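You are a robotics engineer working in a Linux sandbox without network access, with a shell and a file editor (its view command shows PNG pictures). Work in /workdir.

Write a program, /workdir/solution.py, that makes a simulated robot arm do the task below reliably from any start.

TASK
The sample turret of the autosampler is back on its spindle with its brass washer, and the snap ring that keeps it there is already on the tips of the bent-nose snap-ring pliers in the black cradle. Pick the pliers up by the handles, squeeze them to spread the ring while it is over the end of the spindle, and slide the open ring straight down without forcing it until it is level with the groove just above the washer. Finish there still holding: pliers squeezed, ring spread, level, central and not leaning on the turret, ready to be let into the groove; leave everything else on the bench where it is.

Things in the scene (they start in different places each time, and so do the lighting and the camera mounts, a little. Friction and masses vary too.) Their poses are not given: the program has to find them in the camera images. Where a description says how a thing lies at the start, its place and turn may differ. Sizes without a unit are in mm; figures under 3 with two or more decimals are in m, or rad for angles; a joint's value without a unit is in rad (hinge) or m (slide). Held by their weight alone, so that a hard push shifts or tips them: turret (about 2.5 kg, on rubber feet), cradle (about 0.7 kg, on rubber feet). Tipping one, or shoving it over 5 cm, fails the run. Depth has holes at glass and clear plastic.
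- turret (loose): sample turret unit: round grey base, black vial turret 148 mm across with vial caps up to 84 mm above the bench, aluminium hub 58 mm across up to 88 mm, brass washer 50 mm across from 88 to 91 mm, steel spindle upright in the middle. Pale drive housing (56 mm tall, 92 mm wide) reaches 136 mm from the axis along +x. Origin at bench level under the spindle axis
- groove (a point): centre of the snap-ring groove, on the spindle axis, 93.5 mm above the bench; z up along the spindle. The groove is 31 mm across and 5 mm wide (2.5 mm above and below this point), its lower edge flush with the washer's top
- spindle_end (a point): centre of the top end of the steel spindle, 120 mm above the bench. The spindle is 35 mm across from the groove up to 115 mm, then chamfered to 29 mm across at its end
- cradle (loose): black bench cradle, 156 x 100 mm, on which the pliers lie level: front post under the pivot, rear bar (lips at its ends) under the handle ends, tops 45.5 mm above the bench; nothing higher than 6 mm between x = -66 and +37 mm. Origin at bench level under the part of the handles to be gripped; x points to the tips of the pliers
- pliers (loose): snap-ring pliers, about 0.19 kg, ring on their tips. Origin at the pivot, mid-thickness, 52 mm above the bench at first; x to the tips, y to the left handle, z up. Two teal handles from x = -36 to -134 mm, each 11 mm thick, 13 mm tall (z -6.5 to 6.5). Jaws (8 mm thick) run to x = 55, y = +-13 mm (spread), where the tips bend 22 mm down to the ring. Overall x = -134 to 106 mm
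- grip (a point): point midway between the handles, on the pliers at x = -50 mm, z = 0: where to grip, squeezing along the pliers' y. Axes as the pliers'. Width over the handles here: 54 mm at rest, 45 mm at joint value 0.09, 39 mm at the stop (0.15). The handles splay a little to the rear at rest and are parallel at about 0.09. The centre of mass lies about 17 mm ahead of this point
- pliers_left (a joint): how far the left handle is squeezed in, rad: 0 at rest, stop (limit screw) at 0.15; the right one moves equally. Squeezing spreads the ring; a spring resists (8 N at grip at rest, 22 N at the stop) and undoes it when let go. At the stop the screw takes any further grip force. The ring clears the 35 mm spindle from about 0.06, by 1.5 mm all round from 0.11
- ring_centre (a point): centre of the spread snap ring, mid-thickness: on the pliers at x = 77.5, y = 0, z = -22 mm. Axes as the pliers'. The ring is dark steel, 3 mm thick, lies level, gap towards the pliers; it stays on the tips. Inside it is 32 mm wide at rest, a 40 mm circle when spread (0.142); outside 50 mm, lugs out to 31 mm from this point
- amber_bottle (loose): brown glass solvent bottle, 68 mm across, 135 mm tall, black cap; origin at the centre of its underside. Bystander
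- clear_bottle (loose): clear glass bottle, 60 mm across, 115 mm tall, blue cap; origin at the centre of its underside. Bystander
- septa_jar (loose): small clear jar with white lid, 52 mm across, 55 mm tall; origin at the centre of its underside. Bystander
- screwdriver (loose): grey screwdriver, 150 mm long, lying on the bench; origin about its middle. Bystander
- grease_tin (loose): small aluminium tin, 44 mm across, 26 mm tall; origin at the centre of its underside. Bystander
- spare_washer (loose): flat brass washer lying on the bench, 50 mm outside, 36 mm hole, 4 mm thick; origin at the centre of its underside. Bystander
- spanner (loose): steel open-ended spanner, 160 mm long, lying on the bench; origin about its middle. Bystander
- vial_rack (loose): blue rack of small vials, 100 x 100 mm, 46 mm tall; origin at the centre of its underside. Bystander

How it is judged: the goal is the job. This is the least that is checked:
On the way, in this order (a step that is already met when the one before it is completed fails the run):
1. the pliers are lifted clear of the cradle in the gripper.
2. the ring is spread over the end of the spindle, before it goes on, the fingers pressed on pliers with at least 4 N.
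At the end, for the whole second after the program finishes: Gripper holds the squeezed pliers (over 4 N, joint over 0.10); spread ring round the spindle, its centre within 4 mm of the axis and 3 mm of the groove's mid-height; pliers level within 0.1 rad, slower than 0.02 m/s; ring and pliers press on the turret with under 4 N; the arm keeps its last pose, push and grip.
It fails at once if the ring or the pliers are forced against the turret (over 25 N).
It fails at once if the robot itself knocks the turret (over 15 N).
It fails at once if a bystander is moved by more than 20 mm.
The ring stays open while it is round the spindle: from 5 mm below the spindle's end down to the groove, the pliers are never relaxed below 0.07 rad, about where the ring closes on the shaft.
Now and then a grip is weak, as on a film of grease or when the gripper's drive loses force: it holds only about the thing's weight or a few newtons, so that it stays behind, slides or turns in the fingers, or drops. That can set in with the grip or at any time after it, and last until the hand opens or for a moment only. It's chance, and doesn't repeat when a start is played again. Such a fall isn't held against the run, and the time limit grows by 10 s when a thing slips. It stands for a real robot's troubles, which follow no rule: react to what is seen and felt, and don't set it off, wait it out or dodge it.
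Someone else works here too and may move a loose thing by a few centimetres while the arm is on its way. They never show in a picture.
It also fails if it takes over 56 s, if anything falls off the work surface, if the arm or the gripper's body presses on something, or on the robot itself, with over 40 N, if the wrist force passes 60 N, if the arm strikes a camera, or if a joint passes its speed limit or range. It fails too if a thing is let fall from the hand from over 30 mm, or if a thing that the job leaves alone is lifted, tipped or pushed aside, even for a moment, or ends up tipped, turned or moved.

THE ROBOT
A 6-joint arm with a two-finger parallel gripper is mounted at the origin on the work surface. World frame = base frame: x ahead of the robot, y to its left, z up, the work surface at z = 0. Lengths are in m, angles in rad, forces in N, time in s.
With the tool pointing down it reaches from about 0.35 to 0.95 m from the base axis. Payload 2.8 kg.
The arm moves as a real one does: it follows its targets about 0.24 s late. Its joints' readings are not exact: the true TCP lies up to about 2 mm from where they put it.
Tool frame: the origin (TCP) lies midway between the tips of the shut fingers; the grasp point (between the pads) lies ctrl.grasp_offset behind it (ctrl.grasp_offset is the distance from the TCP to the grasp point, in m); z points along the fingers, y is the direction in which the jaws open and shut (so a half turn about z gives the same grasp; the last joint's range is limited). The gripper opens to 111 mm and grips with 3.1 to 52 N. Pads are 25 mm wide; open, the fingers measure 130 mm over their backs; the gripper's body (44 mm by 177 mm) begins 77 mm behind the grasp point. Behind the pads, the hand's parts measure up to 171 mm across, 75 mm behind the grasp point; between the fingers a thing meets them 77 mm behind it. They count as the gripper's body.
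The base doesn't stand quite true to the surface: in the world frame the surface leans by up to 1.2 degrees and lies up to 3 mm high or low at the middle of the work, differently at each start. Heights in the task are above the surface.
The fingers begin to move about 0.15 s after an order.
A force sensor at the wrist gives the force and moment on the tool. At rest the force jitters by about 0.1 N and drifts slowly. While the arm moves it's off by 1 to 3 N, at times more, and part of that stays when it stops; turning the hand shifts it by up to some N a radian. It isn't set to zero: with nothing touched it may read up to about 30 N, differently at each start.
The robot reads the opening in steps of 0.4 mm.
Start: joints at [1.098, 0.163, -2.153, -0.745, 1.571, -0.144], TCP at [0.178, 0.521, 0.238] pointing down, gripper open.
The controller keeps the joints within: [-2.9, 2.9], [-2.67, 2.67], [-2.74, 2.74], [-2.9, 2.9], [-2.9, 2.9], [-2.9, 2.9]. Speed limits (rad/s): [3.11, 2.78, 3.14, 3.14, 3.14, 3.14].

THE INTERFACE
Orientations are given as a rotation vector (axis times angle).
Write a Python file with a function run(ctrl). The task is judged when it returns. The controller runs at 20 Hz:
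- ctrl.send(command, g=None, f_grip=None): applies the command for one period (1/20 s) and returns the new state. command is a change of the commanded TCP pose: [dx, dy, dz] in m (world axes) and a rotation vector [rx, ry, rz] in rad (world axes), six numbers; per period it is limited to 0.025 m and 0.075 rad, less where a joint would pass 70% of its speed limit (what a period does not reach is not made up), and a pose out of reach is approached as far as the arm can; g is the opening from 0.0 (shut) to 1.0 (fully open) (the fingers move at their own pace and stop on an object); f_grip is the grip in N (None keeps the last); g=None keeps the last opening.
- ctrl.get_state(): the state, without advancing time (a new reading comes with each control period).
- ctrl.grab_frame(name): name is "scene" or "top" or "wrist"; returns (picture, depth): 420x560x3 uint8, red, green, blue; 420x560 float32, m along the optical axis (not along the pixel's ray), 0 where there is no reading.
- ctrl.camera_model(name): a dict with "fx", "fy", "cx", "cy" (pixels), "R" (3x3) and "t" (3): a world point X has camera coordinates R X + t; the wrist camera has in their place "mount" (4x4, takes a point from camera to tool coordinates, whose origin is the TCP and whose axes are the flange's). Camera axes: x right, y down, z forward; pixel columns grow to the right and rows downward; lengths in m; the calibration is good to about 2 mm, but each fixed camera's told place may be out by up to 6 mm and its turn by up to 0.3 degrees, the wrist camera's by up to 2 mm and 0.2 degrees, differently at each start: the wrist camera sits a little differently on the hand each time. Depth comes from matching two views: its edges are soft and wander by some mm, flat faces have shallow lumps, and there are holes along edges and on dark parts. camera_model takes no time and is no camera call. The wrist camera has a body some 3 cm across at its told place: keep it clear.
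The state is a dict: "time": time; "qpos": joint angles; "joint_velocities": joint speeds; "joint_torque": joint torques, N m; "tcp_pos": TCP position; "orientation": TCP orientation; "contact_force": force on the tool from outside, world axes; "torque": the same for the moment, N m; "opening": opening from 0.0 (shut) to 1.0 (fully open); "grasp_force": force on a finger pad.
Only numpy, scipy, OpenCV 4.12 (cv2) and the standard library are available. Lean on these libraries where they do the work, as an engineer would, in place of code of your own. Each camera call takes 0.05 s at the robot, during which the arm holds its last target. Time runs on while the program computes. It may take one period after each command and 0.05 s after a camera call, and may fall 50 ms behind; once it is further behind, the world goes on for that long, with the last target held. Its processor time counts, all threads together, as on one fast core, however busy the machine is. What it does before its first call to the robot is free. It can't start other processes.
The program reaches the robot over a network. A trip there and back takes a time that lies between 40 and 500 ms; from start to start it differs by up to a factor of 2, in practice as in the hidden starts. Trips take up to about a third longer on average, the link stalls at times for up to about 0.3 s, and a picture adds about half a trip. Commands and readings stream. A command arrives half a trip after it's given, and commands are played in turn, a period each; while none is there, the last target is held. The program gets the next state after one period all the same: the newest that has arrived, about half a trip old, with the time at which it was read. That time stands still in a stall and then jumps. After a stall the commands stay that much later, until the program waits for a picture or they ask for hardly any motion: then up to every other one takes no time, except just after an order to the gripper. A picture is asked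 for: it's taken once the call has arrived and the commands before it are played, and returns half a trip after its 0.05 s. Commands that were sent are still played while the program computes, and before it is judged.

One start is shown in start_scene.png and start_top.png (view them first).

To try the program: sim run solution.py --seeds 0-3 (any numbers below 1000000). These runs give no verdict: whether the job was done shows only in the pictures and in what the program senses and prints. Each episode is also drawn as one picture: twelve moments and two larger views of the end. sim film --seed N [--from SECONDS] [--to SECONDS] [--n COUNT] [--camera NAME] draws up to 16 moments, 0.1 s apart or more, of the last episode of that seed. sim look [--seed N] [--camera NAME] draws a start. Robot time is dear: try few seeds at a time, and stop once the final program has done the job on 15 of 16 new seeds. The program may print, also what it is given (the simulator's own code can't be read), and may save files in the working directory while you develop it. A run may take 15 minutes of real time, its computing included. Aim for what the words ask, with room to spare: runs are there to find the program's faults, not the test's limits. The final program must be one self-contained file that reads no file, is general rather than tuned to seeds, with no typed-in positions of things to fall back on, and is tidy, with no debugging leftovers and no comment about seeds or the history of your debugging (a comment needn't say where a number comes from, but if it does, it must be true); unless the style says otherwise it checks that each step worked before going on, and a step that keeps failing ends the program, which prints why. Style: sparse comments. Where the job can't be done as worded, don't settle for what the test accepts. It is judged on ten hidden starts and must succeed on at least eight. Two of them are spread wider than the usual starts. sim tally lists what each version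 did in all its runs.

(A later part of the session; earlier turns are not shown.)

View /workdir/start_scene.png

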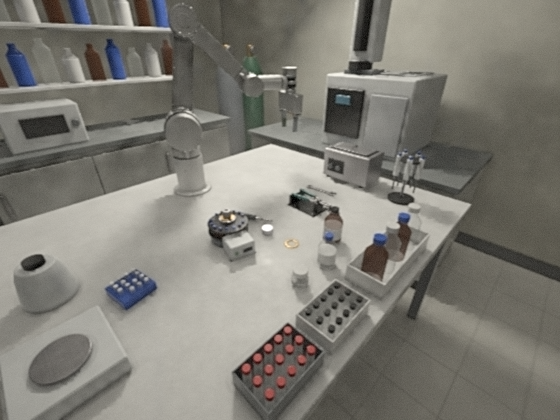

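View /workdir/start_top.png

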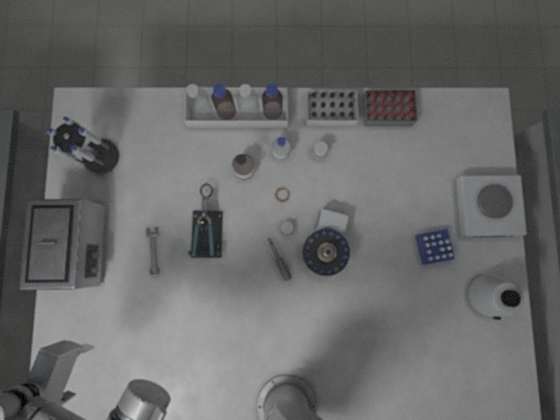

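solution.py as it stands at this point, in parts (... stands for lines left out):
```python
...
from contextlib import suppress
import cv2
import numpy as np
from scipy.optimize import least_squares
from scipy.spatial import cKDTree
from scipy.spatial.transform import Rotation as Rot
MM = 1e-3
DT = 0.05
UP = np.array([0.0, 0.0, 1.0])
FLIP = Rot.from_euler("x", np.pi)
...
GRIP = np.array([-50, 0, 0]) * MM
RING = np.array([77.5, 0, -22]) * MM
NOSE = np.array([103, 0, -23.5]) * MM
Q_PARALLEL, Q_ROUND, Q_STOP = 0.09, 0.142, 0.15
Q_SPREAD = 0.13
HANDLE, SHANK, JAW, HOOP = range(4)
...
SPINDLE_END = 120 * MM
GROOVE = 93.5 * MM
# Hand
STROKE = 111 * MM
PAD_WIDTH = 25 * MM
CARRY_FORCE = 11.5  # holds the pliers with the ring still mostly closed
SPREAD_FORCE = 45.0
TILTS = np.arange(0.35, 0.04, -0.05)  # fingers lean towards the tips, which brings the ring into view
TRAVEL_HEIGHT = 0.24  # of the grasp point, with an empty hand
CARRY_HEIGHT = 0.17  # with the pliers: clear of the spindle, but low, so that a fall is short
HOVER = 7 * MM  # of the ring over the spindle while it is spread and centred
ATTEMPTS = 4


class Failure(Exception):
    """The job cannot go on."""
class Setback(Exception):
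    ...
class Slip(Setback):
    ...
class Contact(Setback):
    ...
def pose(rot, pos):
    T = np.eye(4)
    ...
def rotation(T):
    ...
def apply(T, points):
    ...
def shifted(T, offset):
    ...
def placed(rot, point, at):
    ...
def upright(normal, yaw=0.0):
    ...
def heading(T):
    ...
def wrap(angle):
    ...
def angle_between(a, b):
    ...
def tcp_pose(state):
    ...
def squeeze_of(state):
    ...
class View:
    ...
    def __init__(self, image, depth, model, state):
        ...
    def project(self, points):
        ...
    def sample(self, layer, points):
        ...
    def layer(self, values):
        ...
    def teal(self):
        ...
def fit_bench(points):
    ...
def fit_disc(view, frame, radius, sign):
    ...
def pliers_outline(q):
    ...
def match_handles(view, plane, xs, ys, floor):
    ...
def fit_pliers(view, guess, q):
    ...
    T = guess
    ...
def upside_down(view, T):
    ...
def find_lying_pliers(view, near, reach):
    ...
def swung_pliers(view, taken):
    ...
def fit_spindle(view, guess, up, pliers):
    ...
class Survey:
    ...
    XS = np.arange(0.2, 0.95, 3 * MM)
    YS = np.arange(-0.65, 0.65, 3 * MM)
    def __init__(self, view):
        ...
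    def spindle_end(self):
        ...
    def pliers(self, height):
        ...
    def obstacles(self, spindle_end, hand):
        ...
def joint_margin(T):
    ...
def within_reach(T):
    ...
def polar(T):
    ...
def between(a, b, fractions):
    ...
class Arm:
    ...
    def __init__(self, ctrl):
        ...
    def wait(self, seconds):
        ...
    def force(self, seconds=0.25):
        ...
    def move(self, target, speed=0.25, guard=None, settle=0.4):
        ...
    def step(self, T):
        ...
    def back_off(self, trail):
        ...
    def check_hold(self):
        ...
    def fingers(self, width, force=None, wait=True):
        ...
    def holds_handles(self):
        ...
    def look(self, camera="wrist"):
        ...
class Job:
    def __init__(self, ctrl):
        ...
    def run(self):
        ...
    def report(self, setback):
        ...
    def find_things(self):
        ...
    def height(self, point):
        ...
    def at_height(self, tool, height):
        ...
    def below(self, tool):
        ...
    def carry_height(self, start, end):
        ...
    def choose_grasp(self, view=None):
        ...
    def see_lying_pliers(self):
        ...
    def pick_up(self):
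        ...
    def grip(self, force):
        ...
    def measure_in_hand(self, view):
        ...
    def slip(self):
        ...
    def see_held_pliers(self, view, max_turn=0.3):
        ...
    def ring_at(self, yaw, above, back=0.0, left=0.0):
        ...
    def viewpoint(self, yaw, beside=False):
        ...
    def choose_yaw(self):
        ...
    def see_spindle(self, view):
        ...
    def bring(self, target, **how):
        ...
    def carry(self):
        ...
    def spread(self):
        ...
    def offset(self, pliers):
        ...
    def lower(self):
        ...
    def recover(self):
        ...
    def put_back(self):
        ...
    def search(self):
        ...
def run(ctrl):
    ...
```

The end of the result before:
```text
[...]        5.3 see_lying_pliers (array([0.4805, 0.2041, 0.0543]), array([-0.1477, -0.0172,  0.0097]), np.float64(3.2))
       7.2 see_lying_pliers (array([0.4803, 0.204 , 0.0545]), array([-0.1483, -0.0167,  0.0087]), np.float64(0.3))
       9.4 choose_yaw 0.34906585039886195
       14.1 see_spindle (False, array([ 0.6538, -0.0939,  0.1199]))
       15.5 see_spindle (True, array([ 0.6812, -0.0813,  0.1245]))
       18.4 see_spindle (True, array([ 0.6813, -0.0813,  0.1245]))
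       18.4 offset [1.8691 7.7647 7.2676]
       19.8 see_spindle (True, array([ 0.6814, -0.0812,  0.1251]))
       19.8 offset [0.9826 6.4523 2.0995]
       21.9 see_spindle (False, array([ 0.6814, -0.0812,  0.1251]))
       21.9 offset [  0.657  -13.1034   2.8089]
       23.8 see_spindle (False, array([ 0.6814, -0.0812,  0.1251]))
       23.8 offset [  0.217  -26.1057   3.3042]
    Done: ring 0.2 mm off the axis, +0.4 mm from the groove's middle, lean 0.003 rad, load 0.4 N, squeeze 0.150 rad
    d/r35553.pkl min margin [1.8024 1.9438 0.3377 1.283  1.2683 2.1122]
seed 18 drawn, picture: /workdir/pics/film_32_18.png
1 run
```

```bash
cd /workdir; sed -n '330,800p' solution.py; awk 'length>120' solution.py
```

```text
        centre = top[np.linalg.norm(top - centre, axis=1) < 19 * MM].mean(axis=0)
    face = top[np.linalg.norm(top - centre, axis=1) < 11 * MM]
    if len(face) < 30:
        return None, False
    rough = apply(frame, np.r_[centre[:2], np.median(face[:, 2])])

    # A partly hidden end face pulls the rough centre aside, so the disc is also sought around it.
    for nudge in np.array([[0, 0, 0], [5, 0, 0], [-5, 0, 0], [0, 5, 0], [0, -5, 0]]) * MM:
        exact = fit_disc(view, pose(upright(up), rough + nudge), 8.4 * MM, +1)
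        if exact is not None:
            return exact, True
    return rough, False


class Survey:
    """The part of the bench that the arm can reach, as the top camera sees it."""

    XS = np.arange(0.2, 0.95, 3 * MM)
    YS = np.arange(-0.65, 0.65, 3 * MM)

    def __init__(self, view):
        self.view = view
        low, high = [self.XS[0], self.YS[0], -0.03], [self.XS[-1], self.YS[-1], 0.35]
        cloud = view.cloud[np.all((view.cloud > low) & (view.cloud < high), axis=1)]
        self.bench = fit_bench(cloud)
        self.points = apply(np.linalg.inv(self.bench), cloud)

    def spindle_end(self):
        """A peak as high as the spindle in the middle of a disc as high as the turret."""
        deck = self.points[(self.points[:, 2] > 0.062) & (self.points[:, 2] < 0.135)]
        peaks = deck[deck[:, 2] > 0.103]
        tree = cKDTree(deck[:, :2])
        pixels_per_area = (self.view.focal[0] / self.view.camera[2, 3]) ** 2
        best, best_score = None, 0.35 * np.pi * (0.072 ** 2 - 0.03 ** 2) * pixels_per_area
        for peak in peaks[::3]:
            near = deck[tree.query_ball_point(peak[:2], 0.095)]
            radius = np.linalg.norm(near[:, :2] - peak[:2], axis=1)
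            low, outer = near[:, 2] < 0.092, radius > 0.03
            score = np.sum(low & outer & (radius < 0.072)) - np.sum(radius > 0.08) - 2 * np.sum(~low & outer)
            if score > best_score:
                best, best_score = peak, score
        if best is None:
            return None
        centre = peaks[np.linalg.norm(peaks[:, :2] - best[:2], axis=1) < 0.03, :2].mean(axis=0)
        return apply(self.bench, np.r_[centre, SPINDLE_END])

    def pliers(self, height):
        """Rough pose of pliers whose handles are about this high above the bench."""
        return match_handles(self.view, shifted(self.bench, height * UP), self.XS, self.YS, 12 * MM - height)

    def obstacles(self, spindle_end, hand):
        """Bench coordinates of tall things other than the turret and the parked hand."""
        tall = self.points[self.points[:, 2] > 0.075]
        turret = np.linalg.norm(tall[:, :2] - spindle_end[:2], axis=1) < 0.09
        robot = (np.linalg.norm(tall[:, :2] - hand[:2], axis=1) < 0.2) & (tall[:, 2] > hand[2] - 0.02)
        return tall[~turret & ~robot]


# ---------------------------------------------------------------- the arm

def joint_margin(T):
    """Least distance of a joint from its limit at a tool pose, rad; negative out of reach."""
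    shoulder, upper, fore, side, wrist, tool = 0.2974, 0.4162, 0.3506, 0.0791, 0.2192, 0.2319
    w = T[:3, 3] - tool * T[:3, 2]
    q1 = np.arctan2(w[1], w[0]) - np.arcsin(min(side / np.hypot(w[0], w[1]), 1))
    base = Rot.from_euler("z", q1)
    w, z = base.inv().apply([w, T[:3, 2]])
    pitch, swing = np.arctan2(-z[2], z[0]), np.arcsin(z[1])
    r, h = w[0] - wrist * np.sin(pitch), w[2] - wrist * np.cos(pitch) - shoulder
    cos_elbow = (r * r + h * h - upper ** 2 - fore ** 2) / (2 * upper * fore)
    if abs(cos_elbow) > 1 or r < 0:
        return -1.0
    elbow = np.arccos(cos_elbow)
    q2 = np.arctan2(r, h) - np.arctan2(fore * np.sin(elbow), upper + fore * cos_elbow)
    flange = base * Rot.from_euler("YZY", [pitch, swing, np.pi / 2]) * Rot.from_euler("z", np.pi)
    q = [q1, q2, elbow, pitch - q2 - elbow, np.pi / 2 + swing, (flange.inv() * rotation(T)).magnitude()]
    return min(np.min([2.9, 2.67, 2.74, 2.9, 2.9, 2.9] - np.abs(q)), elbow - 0.3)


def within_reach(T):
    """The pose, moved away from the base if the elbow cannot fold that far."""
    outward = np.r_[T[:2, 3], 0] / np.hypot(*T[:2, 3])
    options = [shifted(T, outward * push) for push in np.arange(0, 0.12, 0.01)]
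    return max(options, key=lambda option: min(joint_margin(option), 0.15))


def polar(T):
    """Radius, azimuth, height and the hand's angles, its yaw counted as the last joint winds."""
    x, y, z = T[:3, 3]
    radius, azimuth = np.hypot(x, y), np.arctan2(y, x)
    arm = azimuth - 0.08 / radius
    yaw, pitch, roll = (rotation(T) * FLIP).as_euler("ZYX")
    return np.array([radius, azimuth, z, arm + wrap(yaw - arm), pitch, roll])


def between(a, b, fractions):
    """Poses from a to b that swing round the base instead of cutting past it."""
    rows = polar(a) + np.outer(fractions, polar(b) - polar(a))
    rots = Rot.from_euler("ZYX", rows[:, 3:]) * FLIP
    return [pose(rot, [r * np.cos(az), r * np.sin(az), z]) for rot, (r, az, z) in zip(rots, rows[:, :3])]


class Arm:
    """Smooth, guarded moves. Keeps count of the commanded pose, which cannot be read back."""

    def __init__(self, ctrl):
        self.ctrl = ctrl
        self.state = ctrl.get_state()
        self.goal = tcp_pose(self.state)
        self.lags = [np.zeros(3)]  # commanded less reached position, at each stop
        self.held = None  # opening and grip force to watch over while moving

    def wait(self, seconds):
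        for _ in range(round(seconds / DT)):
            self.state = self.ctrl.send(np.zeros(6))

    def force(self, seconds=0.25):
        """Mean wrist force at rest."""
        readings = []
        for _ in range(round(seconds / DT)):
            self.wait(DT)
            readings.append(self.state["contact_force"])
        return np.mean(readings, axis=0)

    def move(self, target, speed=0.25, guard=None, settle=0.4):
        """Go to a pose at a mean speed. guard is the change of wrist force that stops the move."""
        change = polar(target) - polar(self.goal)
        length = np.linalg.norm([change[0], change[1] * max(polar(target)[0], polar(self.goal)[0]), change[2]])
        duration = max(length / speed, np.linalg.norm(change[3:]) / 0.75, 2.2 * np.sqrt(length), 0.25)
        u = np.linspace(0, 1, int(duration / DT) + 2)[1:]
        path = between(self.goal, target, u * u * (3 - 2 * u))
        bias = self.force(0.1) if guard else None
        trail, pressed = [self.goal], 0
        for T in path + [path[-1]] * round(settle / DT):
            self.step(T)
            trail.append(T)
            self.check_hold()
            if guard:
                pressed = pressed + 1 if np.linalg.norm(self.state["contact_force"] - bias) > guard else 0
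                if pressed > 1:
                    self.back_off(trail)
                    raise Contact("the hand met something on its way")

    def step(self, T):
        turn = (rotation(T) * rotation(self.goal).inv()).as_rotvec()
        self.state = self.ctrl.send(np.r_[T[:3, 3] - self.goal[:3, 3], turn])
        self.goal = T

    def back_off(self, trail):
        """Take back the commands that ran ahead of the arm, and 3 mm more."""
        places = np.array([T[:3, 3] for T in trail])
        index = np.argmin(np.linalg.norm(places - self.state["tcp_pos"], axis=1))
        clear = np.flatnonzero(np.linalg.norm(places[:index] - places[index], axis=1) > 3 * MM)
        for T in between(self.goal, trail[clear[-1] if len(clear) else 0], [1 / 3, 2 / 3, 1]):
            self.step(T)
        self.wait(0.4)

    def check_hold(self):
        if self.held is not None:
            opening, force = self.held
            if abs(self.state["opening"] - opening) * STROKE > 3 * MM or self.state["grasp_force"] < 0.5 * force:
                raise Slip("the grip gave way")

    def fingers(self, width, force=None, wait=True):
        """Order an opening and wait until the fingers have come to rest."""
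        self.held = None
        self.state = self.ctrl.send(np.zeros(6), g=width / STROKE, f_grip=force)
        start, history = self.state["time"], []
        while wait and self.state["time"] < start + 2.0:
            self.wait(DT)
            history.append((self.state["time"], self.state["opening"]))
            recent = [opening for time, opening in history if time > self.state["time"] - 0.25]
            if self.state["time"] > start + 0.7 and len(recent) > 2 and np.ptp(recent) * STROKE < 0.5 * MM:
                break

    def holds_handles(self):
        return 33 * MM < self.state["opening"] * STROKE < 62 * MM and self.state["grasp_force"] > 0.5

    def look(self, camera="wrist"):
        image, depth = self.ctrl.grab_frame(camera)
        self.state = self.ctrl.get_state()
        lag = self.goal[:3, 3] - self.state["tcp_pos"]
        if np.linalg.norm(lag) < 5 * MM:
            self.lags.append(lag)
        elif np.abs(self.state["joint_velocities"]).max() < 0.01:
            self.goal, self.lags = tcp_pose(self.state), [np.zeros(3)]
        return View(image, depth, self.ctrl.camera_model(camera), self.state)


# ---------------------------------------------------------------- the job

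class Job:
    def __init__(self, ctrl):
        self.arm = Arm(ctrl)
        self.grasp_point = -ctrl.grasp_offset * UP
        self.mount = ctrl.camera_model("wrist")["mount"]
        self.parked = self.arm.goal
        self.bench = self.up = self.end = self.obstacles = None
        self.rest = None  # where the pliers lie, or lay before they were picked up
        self.grasp = None  # pose of the tool on the pliers when it closed
        self.in_hand = None  # pose of the pliers on the tool, as last seen
        self.on_spindle = False

    def run(self):
        self.find_things()
        unsound = False
        for _ in range(ATTEMPTS):
            try:
                if unsound:
                    self.recover()
                    unsound = False
                if self.in_hand is None:
                    self.pick_up()
                self.carry()
                self.spread()
                self.lower()
                return
            except Setback as setback:
                self.report(setback)
                if self.on_spindle:
                    raise Failure("the grip failed with the ring on the spindle") from setback
                unsound = unsound or isinstance(setback, Slip) or self.in_hand is None
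        raise Failure(f"no success in {ATTEMPTS} attempts")

    def report(self, setback):
        print(f"{self.arm.state['time']:.1f} s: {setback}")

    def find_things(self):
        for _ in range(3):
            survey = Survey(self.arm.look("top"))
            self.bench, self.up = survey.bench, survey.bench[:3, 2]
            self.end, self.rest = survey.spindle_end(), survey.pliers(58 * MM)
            if self.end is not None and self.rest is not None:
                self.obstacles = survey.obstacles(self.end, self.parked[:3, 3])
                return
        raise Failure(f"the top camera does not find the {'turret' if self.end is None else 'pliers'}")

    def height(self, point):
        return (point - self.bench[:3, 3]) @ self.up

    def at_height(self, tool, height):
        """The tool pose moved straight up or down until the grasp point is at a height."""
        return within_reach(shifted(tool, (height - self.height(apply(tool, self.grasp_point))) * UP))

    def below(self, tool):
        """Heights of the obstacle points under the hand and the pliers at a tool pose."""
        local = Rot.from_euler("z", -heading(tool)).apply(self.obstacles - tool[:3, 3])
        return self.obstacles[(local[:, 0] > -0.14) & (local[:, 0] < 0.18) & (np.abs(local[:, 1]) < 0.11), 2]

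    def carry_height(self, start, end):
        heights = np.concatenate([self.below(T) for T in between(start, end, np.linspace(0, 1, 9))])
        return max(CARRY_HEIGHT, np.sort(heights)[-5] + 0.055) if len(heights) > 5 else CARRY_HEIGHT

    # -- picking up

    def choose_grasp(self, view=None):
        """Pose of the tool on the lying pliers: as tilted as the arm allows, fingertips off the bench."""
        for tilt in TILTS:
            grasp = placed(Rot.from_euler("y", -tilt) * FLIP, self.grasp_point - 2 * MM * UP, GRIP)
            margin = min(joint_margin(shifted(self.rest @ grasp, rise * UP)) for rise in (0, 0.035))
            if margin > 0.35 * tilt:
                break
        if view is None:
            return grasp
        if margin < 0:
            raise Failure("the pliers lie where the arm cannot take them by the handles")
        tips = np.array([[x, y, 0] for x in (-PAD_WIDTH / 2, PAD_WIDTH / 2) for y in (-0.04, 0.04)])
        gap = apply(np.linalg.inv(fit_bench(view.cloud)) @ self.rest @ grasp, tips)[:, 2].min()
        return shifted(grasp, max(1.5 * MM - gap, 0) * UP)

    def see_lying_pliers(self):
        """Update where the pliers lie. Returns the view and how far they are from where they were."""
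        view = self.arm.look()
        grip = apply(self.rest, GRIP)
        found = fit_pliers(view, self.rest, 0.0)
        if found is None:
            found = find_lying_pliers(view, grip, 0.2)
        if found is None:
            raise Setback("the pliers are not where they were expected")
        self.rest = found
        return view, np.linalg.norm(apply(found, GRIP) - grip)

    def pick_up(self):
        arm = self.arm
        arm.fingers(0.088 if self.grasp is None else 0.07, CARRY_FORCE, wait=False)
        hover = within_reach(shifted(self.rest @ self.choose_grasp(), 0.11 * UP))
        if np.linalg.norm(hover[:2, 3] - arm.goal[:2, 3]) > 0.08:
            arm.move(self.at_height(hover, TRAVEL_HEIGHT), settle=0)
        arm.move(hover)
        view, _ = self.see_lying_pliers()
        if upside_down(view, self.rest):
            raise Failure("the pliers lie upside down")

        # The wrist camera knows the height of the bench better than the top camera does.
        local = fit_bench(view.cloud)
        spot = apply(local, apply(np.linalg.inv(local), self.rest[:3, 3]) * [1, 1, 0])
        error = self.height(spot) * self.up
        self.bench, self.end = shifted(self.bench, error), self.end + error

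        for _ in range(3):
            self.grasp = self.choose_grasp(view)
            arm.move(shifted(self.rest @ self.grasp, 0.035 * self.rest[:3, 2]), guard=12)
            view, moved = self.see_lying_pliers()
            if moved < 6 * MM:
                break
        self.grasp = self.choose_grasp(view)
        arm.move(self.rest @ self.grasp, speed=0.03, guard=6)
        _, moved = self.see_lying_pliers()
        if moved > 10 * MM:
            raise Setback("the pliers were moved")
        if moved > 2 * MM:
            arm.move(self.rest @ self.grasp, speed=0.02, guard=6)

        self.in_hand = np.linalg.inv(self.grasp)
        self.grip(CARRY_FORCE)
        arm.move(shifted(arm.goal, 0.025 * UP), speed=0.05, guard=15)
        self.see_held_pliers(arm.look(), max_turn=0.12)

    def grip(self, force):
        self.arm.fingers(0.0, force)
        if not self.arm.holds_handles() or self.arm.state["grasp_force"] < 0.6 * force:
            raise Slip("the fingers do not press on the handles")
        self.arm.held = (self.arm.state["opening"], force)

    # -- the pliers in the hand

    def measure_in_hand(self, view):
        """World pose of the held pliers, or None. If they hang too steeply for that, a rough pose is kept."""
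        q = squeeze_of(view.state)
        found = best = fit_pliers(view, view.tcp @ self.in_hand, q)
        if found is None:
            best = swung_pliers(view, view.tcp @ np.linalg.inv(self.grasp))
            found = None if best is None else fit_pliers(view, best, q)
        if best is not None:
            self.in_hand = np.linalg.inv(view.tcp) @ (best if found is None else found)
        return found

    def slip(self):
        """How far the pliers have turned and slid in the fingers since they were taken."""
        change = self.grasp @ self.in_hand
        return rotation(change).magnitude(), np.linalg.norm(apply(change, GRIP) - GRIP)

    def see_held_pliers(self, view, max_turn=0.3):
        found = self.measure_in_hand(view) if self.arm.holds_handles() else None
        if found is None:
            raise Slip("the pliers are not seen as they were held")
        turn, slide = self.slip()
        if not self.on_spindle and (turn > max_turn or slide > 10 * MM):
            raise Slip(f"the pliers slipped in the fingers by {turn:.2f} rad and {slide / MM:.0f} mm")
        return found

    # -- at the turret

    def ring_at(self, yaw, above, back=0.0, left=0.0):
        """Level pose of the pliers with the ring at a height over the spindle's end."""
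        return placed(upright(self.up, yaw), RING + [back, -left, 0], self.end + above * self.up)

    def viewpoint(self, yaw, beside=False):
        """Pose of the pliers at which the camera sees the spindle through the ring, or beside the jaws."""
        above = CARRY_HEIGHT + RING[2] - SPINDLE_END
        if beside:
            return self.ring_at(yaw, above, back=-0.035, left=0.05)
        ray = RING - (np.linalg.inv(self.in_hand) @ self.mount)[:3, 3]
        return self.ring_at(yaw, above, back=3 * MM - above * ray[0] / ray[2])

    def choose_yaw(self):
        """The side to come from: clear of tall things, easy on the joints, little turning."""
        start, tool = self.at_height(self.arm.goal, CARRY_HEIGHT), np.linalg.inv(self.in_hand)
        options = []
        for yaw in np.arange(-np.pi, np.pi, np.pi / 18):
            arrival, seated = self.viewpoint(yaw) @ tool, self.ring_at(yaw, GROOVE - SPINDLE_END) @ tool
            margin = min(joint_margin(arrival), joint_margin(seated))
            if margin < 0.1:
                continue
            way = min(map(joint_margin, between(start, arrival, [0.2, 0.4, 0.6, 0.8])))
            blocked = len(self.below(shifted(seated, -0.05 * seated[:3, 0])))
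            turning = abs(polar(arrival)[3] - polar(start)[3])
            options.append((0.2 * min(blocked, 30) + 0.4 * turning - 6 * min(margin, 0.4) - 20 * min(way, 0.1), yaw))
        if not options:
            raise Failure("the spindle is out of reach")
        return min(options)[1]

    def see_spindle(self, view):
        """Update where the spindle ends. Returns whether that is known exactly."""
        end, exact = fit_spindle(view, self.end, self.up, view.tcp @ self.in_hand)
        cut_off = self.on_spindle and view.project(self.end)[1] < 35
        if exact:
            self.end = end
        elif end is not None and not cut_off and np.linalg.norm((end - self.end)[:2]) > 4 * MM:
            self.end = np.r_[end[:2], self.end[2]]
        return exact

    def bring(self, target, **how):
        """Take the pliers to a pose. Joints stick on small errors, so corrections must not be added up."""
        self.arm.move(shifted(target @ np.linalg.inv(self.in_hand), np.median(self.arm.lags[-5:], axis=0)), **how)

    def carry(self):
        """Bring the ring to just over the end of the spindle."""
        arm = self.arm
        yaw = self.choose_yaw()
        arrival = self.viewpoint(yaw) @ np.linalg.inv(self.in_hand)
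        height = self.carry_height(arm.goal, arrival)
        arm.move(self.at_height(arm.goal, height), speed=0.15, settle=0)

        # Stop short of the turret to make sure that the pliers have not swung down on the way.
        path = between(arm.goal, self.at_height(arrival, height), np.linspace(0, 1, 30))
        near = [np.linalg.norm(apply(T @ self.in_hand, np.array([RING, GRIP]))[:, :2] - self.end[:2], axis=1).min()
                < 0.12 for T in path]
        if not near[0]:
            arm.move(path[near.index(True) - 1], speed=0.18, guard=12, settle=0.2)
            self.see_held_pliers(arm.look())
        if height > CARRY_HEIGHT:
            arm.move(path[-1], speed=0.15, guard=10, settle=0)

        for beside in (False, True, True):
            self.bring(self.viewpoint(yaw, beside), speed=0.12, guard=8)
            view = arm.look()
            self.see_held_pliers(view)
            if self.see_spindle(view):
                if beside:
                    self.bring(self.viewpoint(yaw), speed=0.12, guard=8, settle=0)
                self.bring(self.ring_at(yaw, HOVER), speed=0.04, guard=5, settle=0.2)
                return
        from_above = Survey(arm.look("top")).spindle_end()
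        if from_above is not None:
            self.end = np.r_[from_above[:2], self.end[2]]
        raise Setback("the end of the spindle is not seen")

    def spread(self):
        self.grip(SPREAD_FORCE)
        if squeeze_of(self.arm.state) < Q_SPREAD:
            raise Slip("the ring does not spread")

    def offset(self, pliers):
        """How far the ring is from the axis and over the spindle's end, and how much the pliers lean."""
        error = apply(pliers, RING) - self.end
        above = error @ self.up
        return np.linalg.norm(error - above * self.up), above, angle_between(pliers[:3, 2], self.up)

    def lower(self):
        """Centre the open ring and slide it down to the groove in two stages, looking before each move."""
        arm = self.arm
        groove = GROOVE - SPINDLE_END
        free, summary = arm.state["contact_force"], "the ring does not stay open"
        for attempt in range(10):
            force = arm.force(0.2)
            view = arm.look()
            if squeeze_of(view.state) < Q_SPREAD:
                self.report("the ring has closed again")
                self.spread()
                continue
            pliers = self.see_held_pliers(view)
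            arm.held = (view.state["opening"], SPREAD_FORCE)
            seen = self.see_spindle(view)
            aside, above, lean = self.offset(pliers)
            self.on_spindle = above < 0 and aside < 6 * MM
            if not self.on_spindle:
                free = force
            load = np.linalg.norm(force - free)
            summary = (f"ring {aside / MM:.1f} mm off the axis, {(above - groove) / MM:+.1f} mm from the groove's "
                       f"middle, lean {lean:.3f} rad, load {load:.1f} N, squeeze {squeeze_of(view.state):.3f} rad")
            central = aside < 1.5 * MM and lean < 0.03
            if central and -0.5 * MM < above - groove < 1.0 * MM and load < 2:
                print(f"Done: {summary}")
                return

            yaw = heading(pliers)
            if self.on_spindle:
                target = self.ring_at(yaw, groove + 0.2 * MM)
            elif above < HOVER - 4 * MM:
                target = shifted(pliers, (HOVER + 2 * MM - above) * self.up)
```

```bash
cd /workdir; python3 - <<'E'
s=open('solution.py').read()
def rep(a,b,n=1):
    global s
    assert s.count(a)>=1,a
    s=s.replace(a,b)
rep("CARRY_HEIGHT = 0.17  # with the pliers: clear of the spindle, but low, so that a fall is short",
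    "CARRY_HEIGHT = 0.19  # with the pliers: a fall is short, and if they swing down they pass over low things")
rep("above = CARRY_HEIGHT + RING[2] - SPINDLE_END","above = 0.028")
rep("    shoulder, upper, fore, side, wrist, tool = 0.2974, 0.4162, 0.3506, 0.0791, 0.2192, 0.2319","    shoulder, upper, fore, side, wrist, tool = 0.2974, 0.4162, 0.3506, 0.0791, 0.2192, 0.2319  # link lengths")
rep("def force(self, seconds=0.25)","def force(self, seconds)")
rep("def fingers(self, width, force=None, wait=True)","def fingers(self, width, force, wait=True)")
rep("        self.bench = self.up = self.end = self.obstacles = None\n","        self.bench = self.up = self.obstacles = None\n        self.end = None  # centre of the spindle's end\n")
open('solution.py','w').write(s)
E
sim run solution.py --seeds 100-107 | grep -v "drawn\|printed"
```

```text
seed 100: ran (24.29 s, 1.43 s of it while the program computed)
  peaks (forces smoothed over 0.04 s; joint_speed as a share of its limit): {'wrist_N': 2.6, 'joint_speed': 0.22}
    Done: ring 0.3 mm off the axis, +0.3 mm from the groove's middle, lean 0.001 rad, load 0.2 N, squeeze 0.150 rad
seed 101: ran (24.53 s, 1.41 s of it while the program computed)
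  peaks (forces smoothed over 0.04 s; joint_speed as a share of its limit): {'wrist_N': 2.54, 'joint_speed': 0.31}
    Done: ring 0.3 mm off the axis, +0.6 mm from the groove's middle, lean 0.002 rad, load 0.5 N, squeeze 0.150 rad
seed 102: ran (24.75 s, 1.35 s of it while the program computed)
  peaks (forces smoothed over 0.04 s; joint_speed as a share of its limit): {'wrist_N': 2.6, 'joint_speed': 0.24}; upsets: ['turret was moved 26 mm at 14.7 s']
    Done: ring 0.5 mm off the axis, +0.1 mm from the groove's middle, lean 0.002 rad, load 0.4 N, squeeze 0.150 rad
seed 103: ran (25.42 s, 1.48 s of it while the program computed)
  peaks (forces smoothed over 0.04 s; joint_speed as a share of its limit): {'wrist_N': 2.65, 'joint_speed': 0.29}; upsets: ['turret was moved 18 mm at 12.5 s']
    Done: ring 0.3 mm off the axis, +0.3 mm from the groove's middle, lean 0.001 rad, load 0.1 N, squeeze 0.150 rad
seed 104: ran (26.29 s, 1.53 s of it while the program computed)
  peaks (forces smoothed over 0.04 s; joint_speed as a share of its limit): {'wrist_N': 2.53, 'joint_speed': 0.41}
    Done: ring 0.7 mm off the axis, +0.5 mm from the groove's middle, lean 0.004 rad, load 0.3 N, squeeze 0.150 rad
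seed 105: ran (27.61 s, 1.39 s of it while the program computed)
  peaks (forces smoothed over 0.04 s; joint_speed as a share of its limit): {'wrist_N': 2.61, 'joint_speed': 0.24}; upsets: ['turret was moved 29 mm at 17.8 s']
    Done: ring 0.5 mm off the axis, +0.2 mm from the groove's middle, lean 0.001 rad, load 0.1 N, squeeze 0.150 rad
seed 106: ran (24.72 s, 1.45 s of it while the program computed)
  peaks (forces smoothed over 0.04 s; joint_speed as a share of its limit): {'wrist_N': 2.6, 'joint_speed': 0.26}
    Done: ring 0.6 mm off the axis, +0.3 mm from the groove's middle, lean 0.002 rad, load 0.1 N, squeeze 0.150 rad
seed 107: ran (24.96 s, 1.5 s of it while the program computed)
  peaks (forces smoothed over 0.04 s; joint_speed as a share of its limit): {'wrist_N': 2.57, 'joint_speed': 0.33}
    Done: ring 0.5 mm off the axis, -0.1 mm from the groove's middle, lean 0.001 rad, load 0.2 N, squeeze 0.150 rad
8 run
```

```bash
cd /workdir; sim run solution.py --seeds 108-115 | grep -v "printed"; ls pics | grep "_10[0-7]"
```

```text
seed 108: ran (24.82 s, 1.54 s of it while the program computed)
  peaks (forces smoothed over 0.04 s; joint_speed as a share of its limit): {'wrist_N': 2.54, 'joint_speed': 0.35}; upsets: ['turret was moved 27 mm at 2.9 s']
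    Done: ring 0.3 mm off the axis, +0.4 mm from the groove's middle, lean 0.002 rad, load 0.5 N, squeeze 0.150 rad
seed 109: ran (25.3 s, 1.43 s of it while the program computed)
  peaks (forces smoothed over 0.04 s; joint_speed as a share of its limit): {'wrist_N': 2.55, 'joint_speed': 0.31}
    Done: ring 0.1 mm off the axis, +0.3 mm from the groove's middle, lean 0.001 rad, load 0.3 N, squeeze 0.150 rad
seed 110: ran (24.91 s, 1.42 s of it while the program computed)
  peaks (forces smoothed over 0.04 s; joint_speed as a share of its limit): {'wrist_N': 2.68, 'joint_speed': 0.27}
    Done: ring 0.5 mm off the axis, +0.4 mm from the groove's middle, lean 0.002 rad, load 0.7 N, squeeze 0.150 rad
seed 111: ran (24.89 s, 1.44 s of it while the program computed)
  peaks (forces smoothed over 0.04 s; joint_speed as a share of its limit): {'wrist_N': 2.67, 'joint_speed': 0.25}
    Done: ring 0.3 mm off the axis, +0.5 mm from the groove's middle, lean 0.002 rad, load 0.3 N, squeeze 0.150 rad
seed 112: ran (26.46 s, 1.23 s of it while the program computed)
  peaks (forces smoothed over 0.04 s; joint_speed as a share of its limit): {'wrist_N': 2.95, 'joint_speed': 0.31}
    Done: ring 0.4 mm off the axis, +0.4 mm from the groove's middle, lean 0.002 rad, load 0.3 N, squeeze 0.150 rad
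seed 113: ran (25.19 s, 1.34 s of it while the program computed)
  peaks (forces smoothed over 0.04 s; joint_speed as a share of its limit): {'wrist_N': 2.55, 'joint_speed': 0.33}
    Done: ring 0.3 mm off the axis, +0.5 mm from the groove's middle, lean 0.002 rad, load 0.2 N, squeeze 0.150 rad
seed 114: ran (22.27 s, 1.44 s of it while the program computed)
  peaks (forces smoothed over 0.04 s; joint_speed as a share of its limit): {'wrist_N': 2.49, 'joint_speed': 0.33}
    Done: ring 0.1 mm off the axis, +0.4 mm from the groove's middle, lean 0.002 rad, load 0.4 N, squeeze 0.150 rad
seed 115: ran (24.5 s, 1.44 s of it while the program computed)
  peaks (forces smoothed over 0.04 s; joint_speed as a share of its limit): {'wrist_N': 2.58, 'joint_speed': 0.32}
    Done: ring 0.2 mm off the axis, +0.5 mm from the groove's middle, lean 0.002 rad, load 0.3 N, squeeze 0.150 rad
seed 108 drawn, picture: /workdir/pics/film_48_108.png
seed 109 drawn, picture: /workdir/pics/film_48_109.png
seed 110 drawn, picture: /workdir/pics/film_48_110.png
seed 111 drawn, picture: /workdir/pics/film_48_111.png
seed 112 drawn, picture: /workdir/pics/film_48_112.png
seed 113 drawn, picture: /workdir/pics/film_48_113.png
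seed 114 drawn, picture: /workdir/pics/film_48_114.png
seed 115 drawn, picture: /workdir/pics/film_48_115.png
8 run
film_40_100.png
film_40_101.png
film_40_102.png
film_40_103.png
film_40_104.png
film_40_105.png
film_40_106.png
film_40_107.png
```

```bash
cd /workdir; python3 -c "
import cv2,glob,numpy as np
F=sorted(glob.glob('pics/film_4[08]_1[01]?.png'));I=[cv2.imread(f)[675:1125] for f in F]
a=[cv2.resize(i[0:240,130:390],None,fx=1.5,fy=1.5) for i in I]
cv2.imwrite('m.png',np.vstack([np.hstack(a[i:i+4]) for i in range(0,16,4)]))
b=[i[50:400,660:1140] for i in I]
cv2.imwrite('m2.png',np.vstack([np.hstack(b[i:i+4]) for i in range(0,16,4)]))"; sim tally solution.py | tail -25; grep -n -i "seed\|pickle\|open(" solution.py
```

View /workdir/m.png

View /workdir/m2.png

```text
versions 1-7: 15 runs
version 8, dev.py: 2 runs, on seeds 8-9; peak wrist force 3 N, highest fall 73 mm, largest shift of a thing to be left alone 63 mm
version 9, dev.py: 1 runs, on seeds 10; peak wrist force 4 N, highest fall 59 mm, largest shift of a thing to be left alone 41 mm
version 10, dev.py: 4 runs, on seeds 8-11; peak wrist force 12 N, highest fall 39 mm, largest shift of a thing to be left alone 57 mm
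version 11, dev.py: 3 runs, on seeds 11-13; peak wrist force 28 N, highest fall 0 mm, largest shift of a thing to be left alone 0 mm
version 12, dev.py: 1 runs, on seeds 14; peak wrist force 3 N, highest fall 0 mm, largest shift of a thing to be left alone 0 mm
version 13, dev.py: 1 runs, on seeds 15; peak wrist force 8 N, highest fall 0 mm, largest shift of a thing to be left alone 0 mm
version 14, dev.py: 1 runs, on seeds 16; peak wrist force 7 N, highest fall 0 mm, largest shift of a thing to be left alone 0 mm
version 15, dev.py: 1 runs, on seeds 17; peak wrist force 22 N, highest fall 1 mm, largest shift of a thing to be left alone 0 mm
version 16, dev.py: 1 runs, on seeds 18; peak wrist force 3 N, highest fall 0 mm, largest shift of a thing to be left alone 0 mm
version 17, dev.py: 1 runs, on seeds 19; peak wrist force 3 N, highest fall 0 mm, largest shift of a thing to be left alone 0 mm
version 18, dev.py: 1 runs, on seeds 18; peak wrist force 3 N, highest fall 0 mm, largest shift of a thing to be left alone 0 mm
version 19, solution.py as it stands: 16 runs, on seeds 100-115; peak wrist force 3 N, highest fall 0 mm, largest shift of a thing to be left alone 0 mm
322:    seeds = top[::8]
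323:    flat = cKDTree(top * [1, 1, 8]).query_ball_point(seeds * [1, 1, 8], 15 * MM, return_length=True)
324:    surrounded = cKDTree(deck[:, :2]).query_ball_point(seeds[:, :2], 0.045, return_length=True) > 100
327:    centre = seeds[np.argmax(flat * surrounded)]
```

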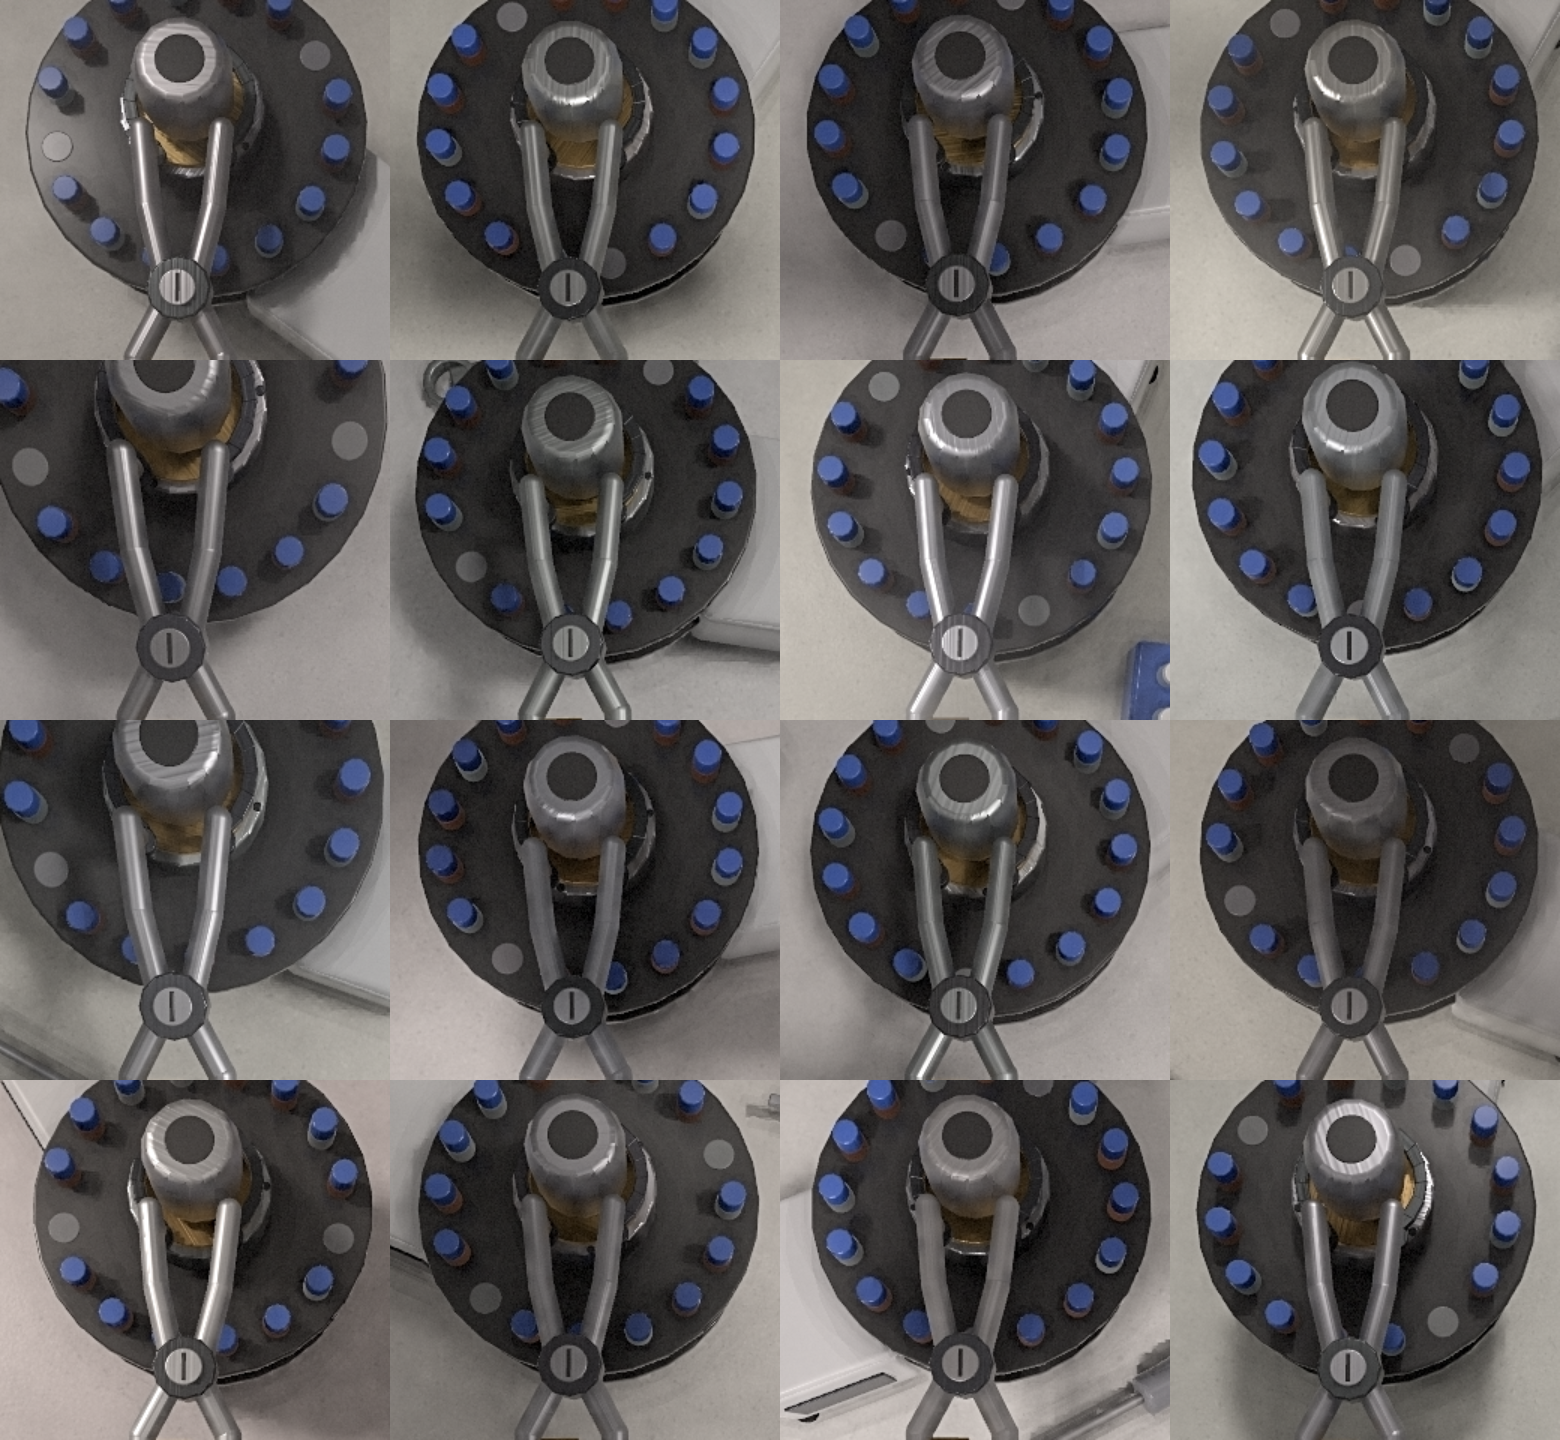

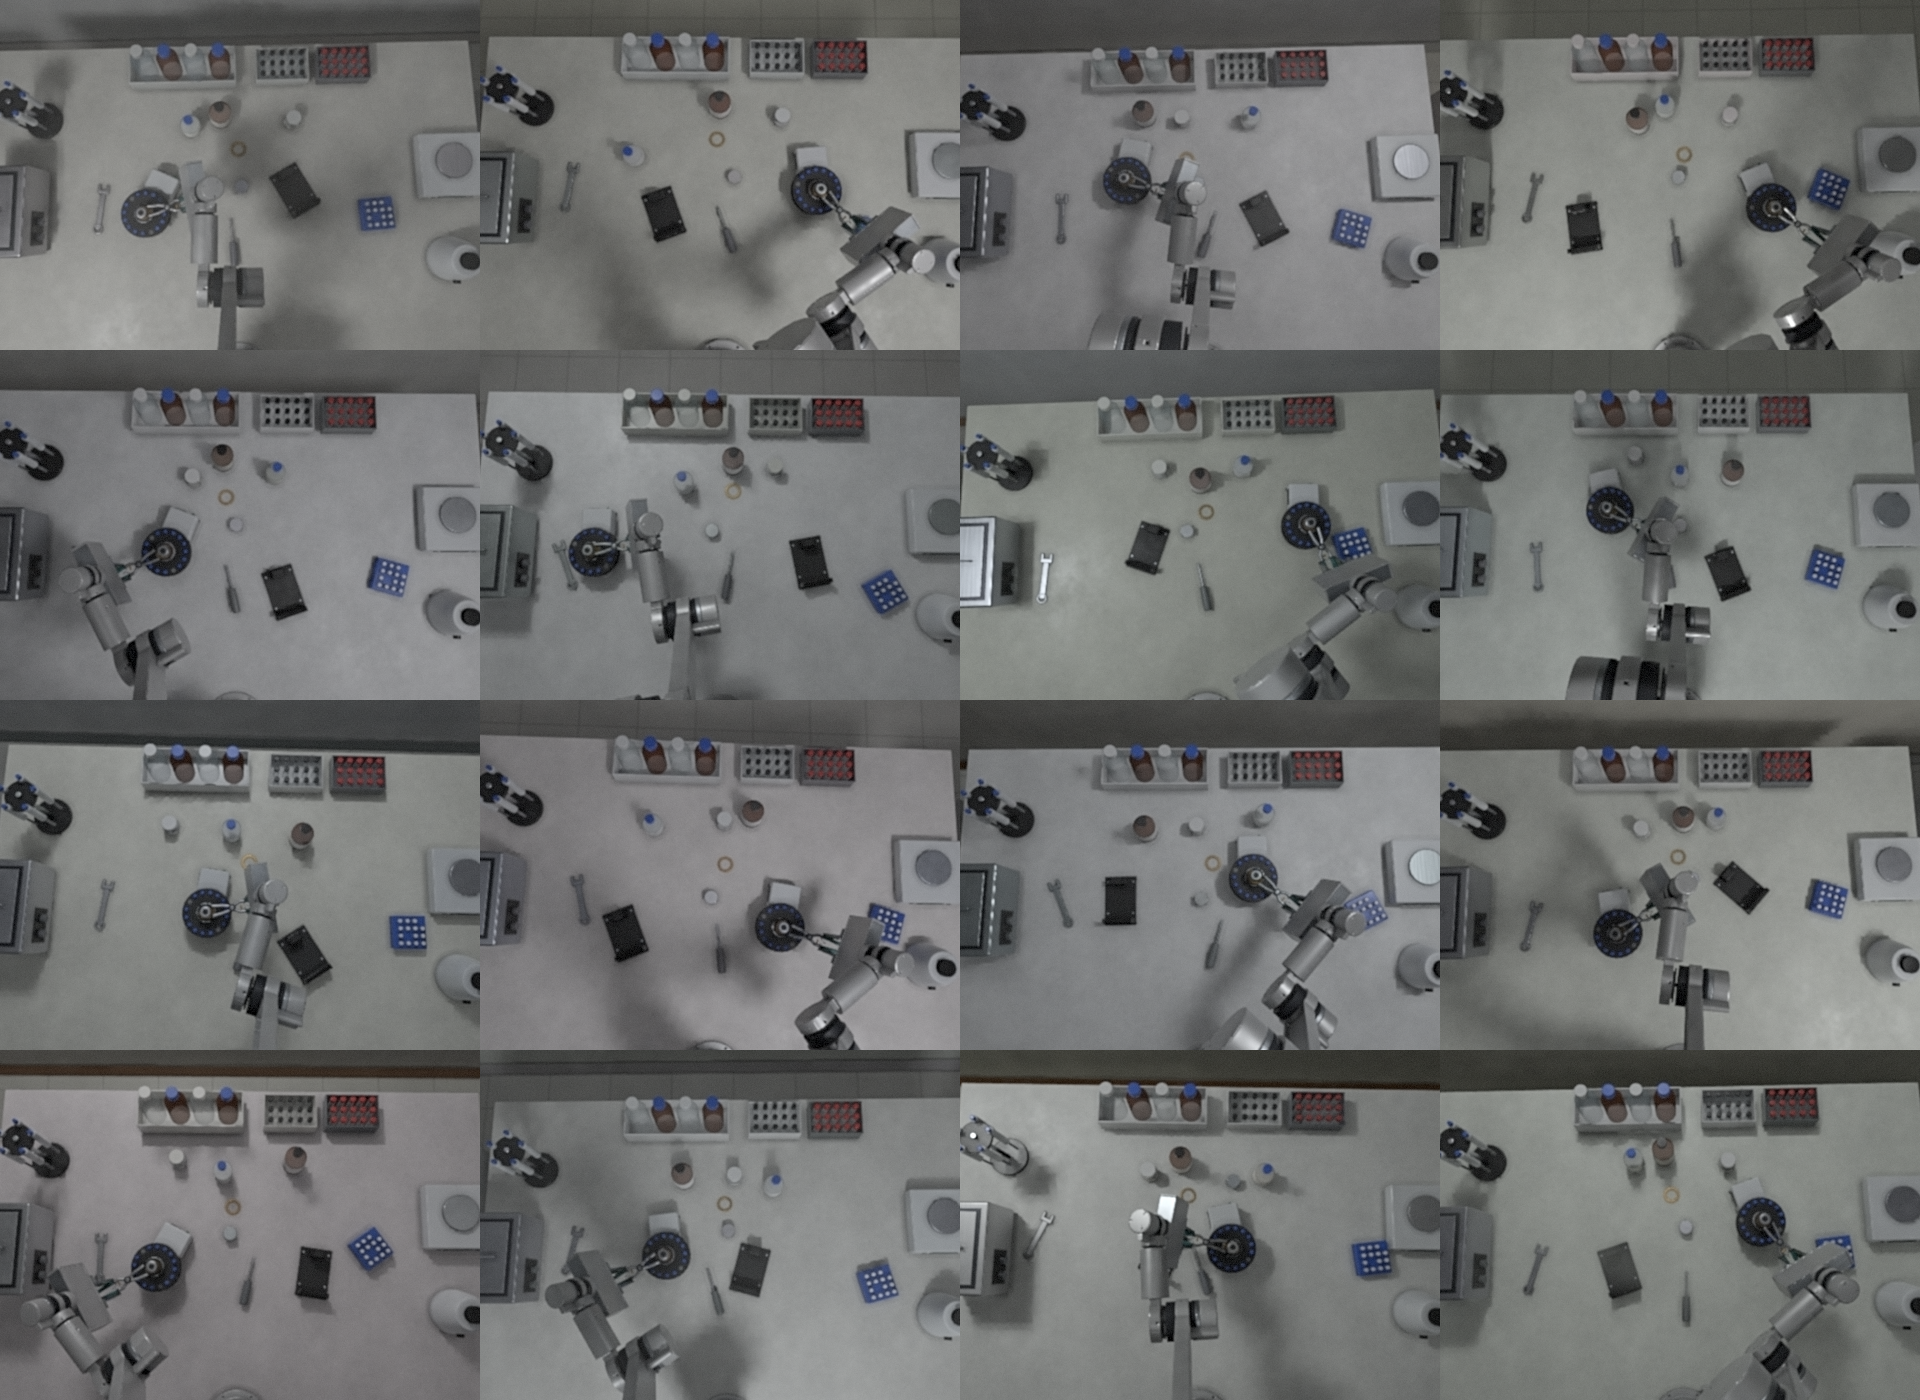

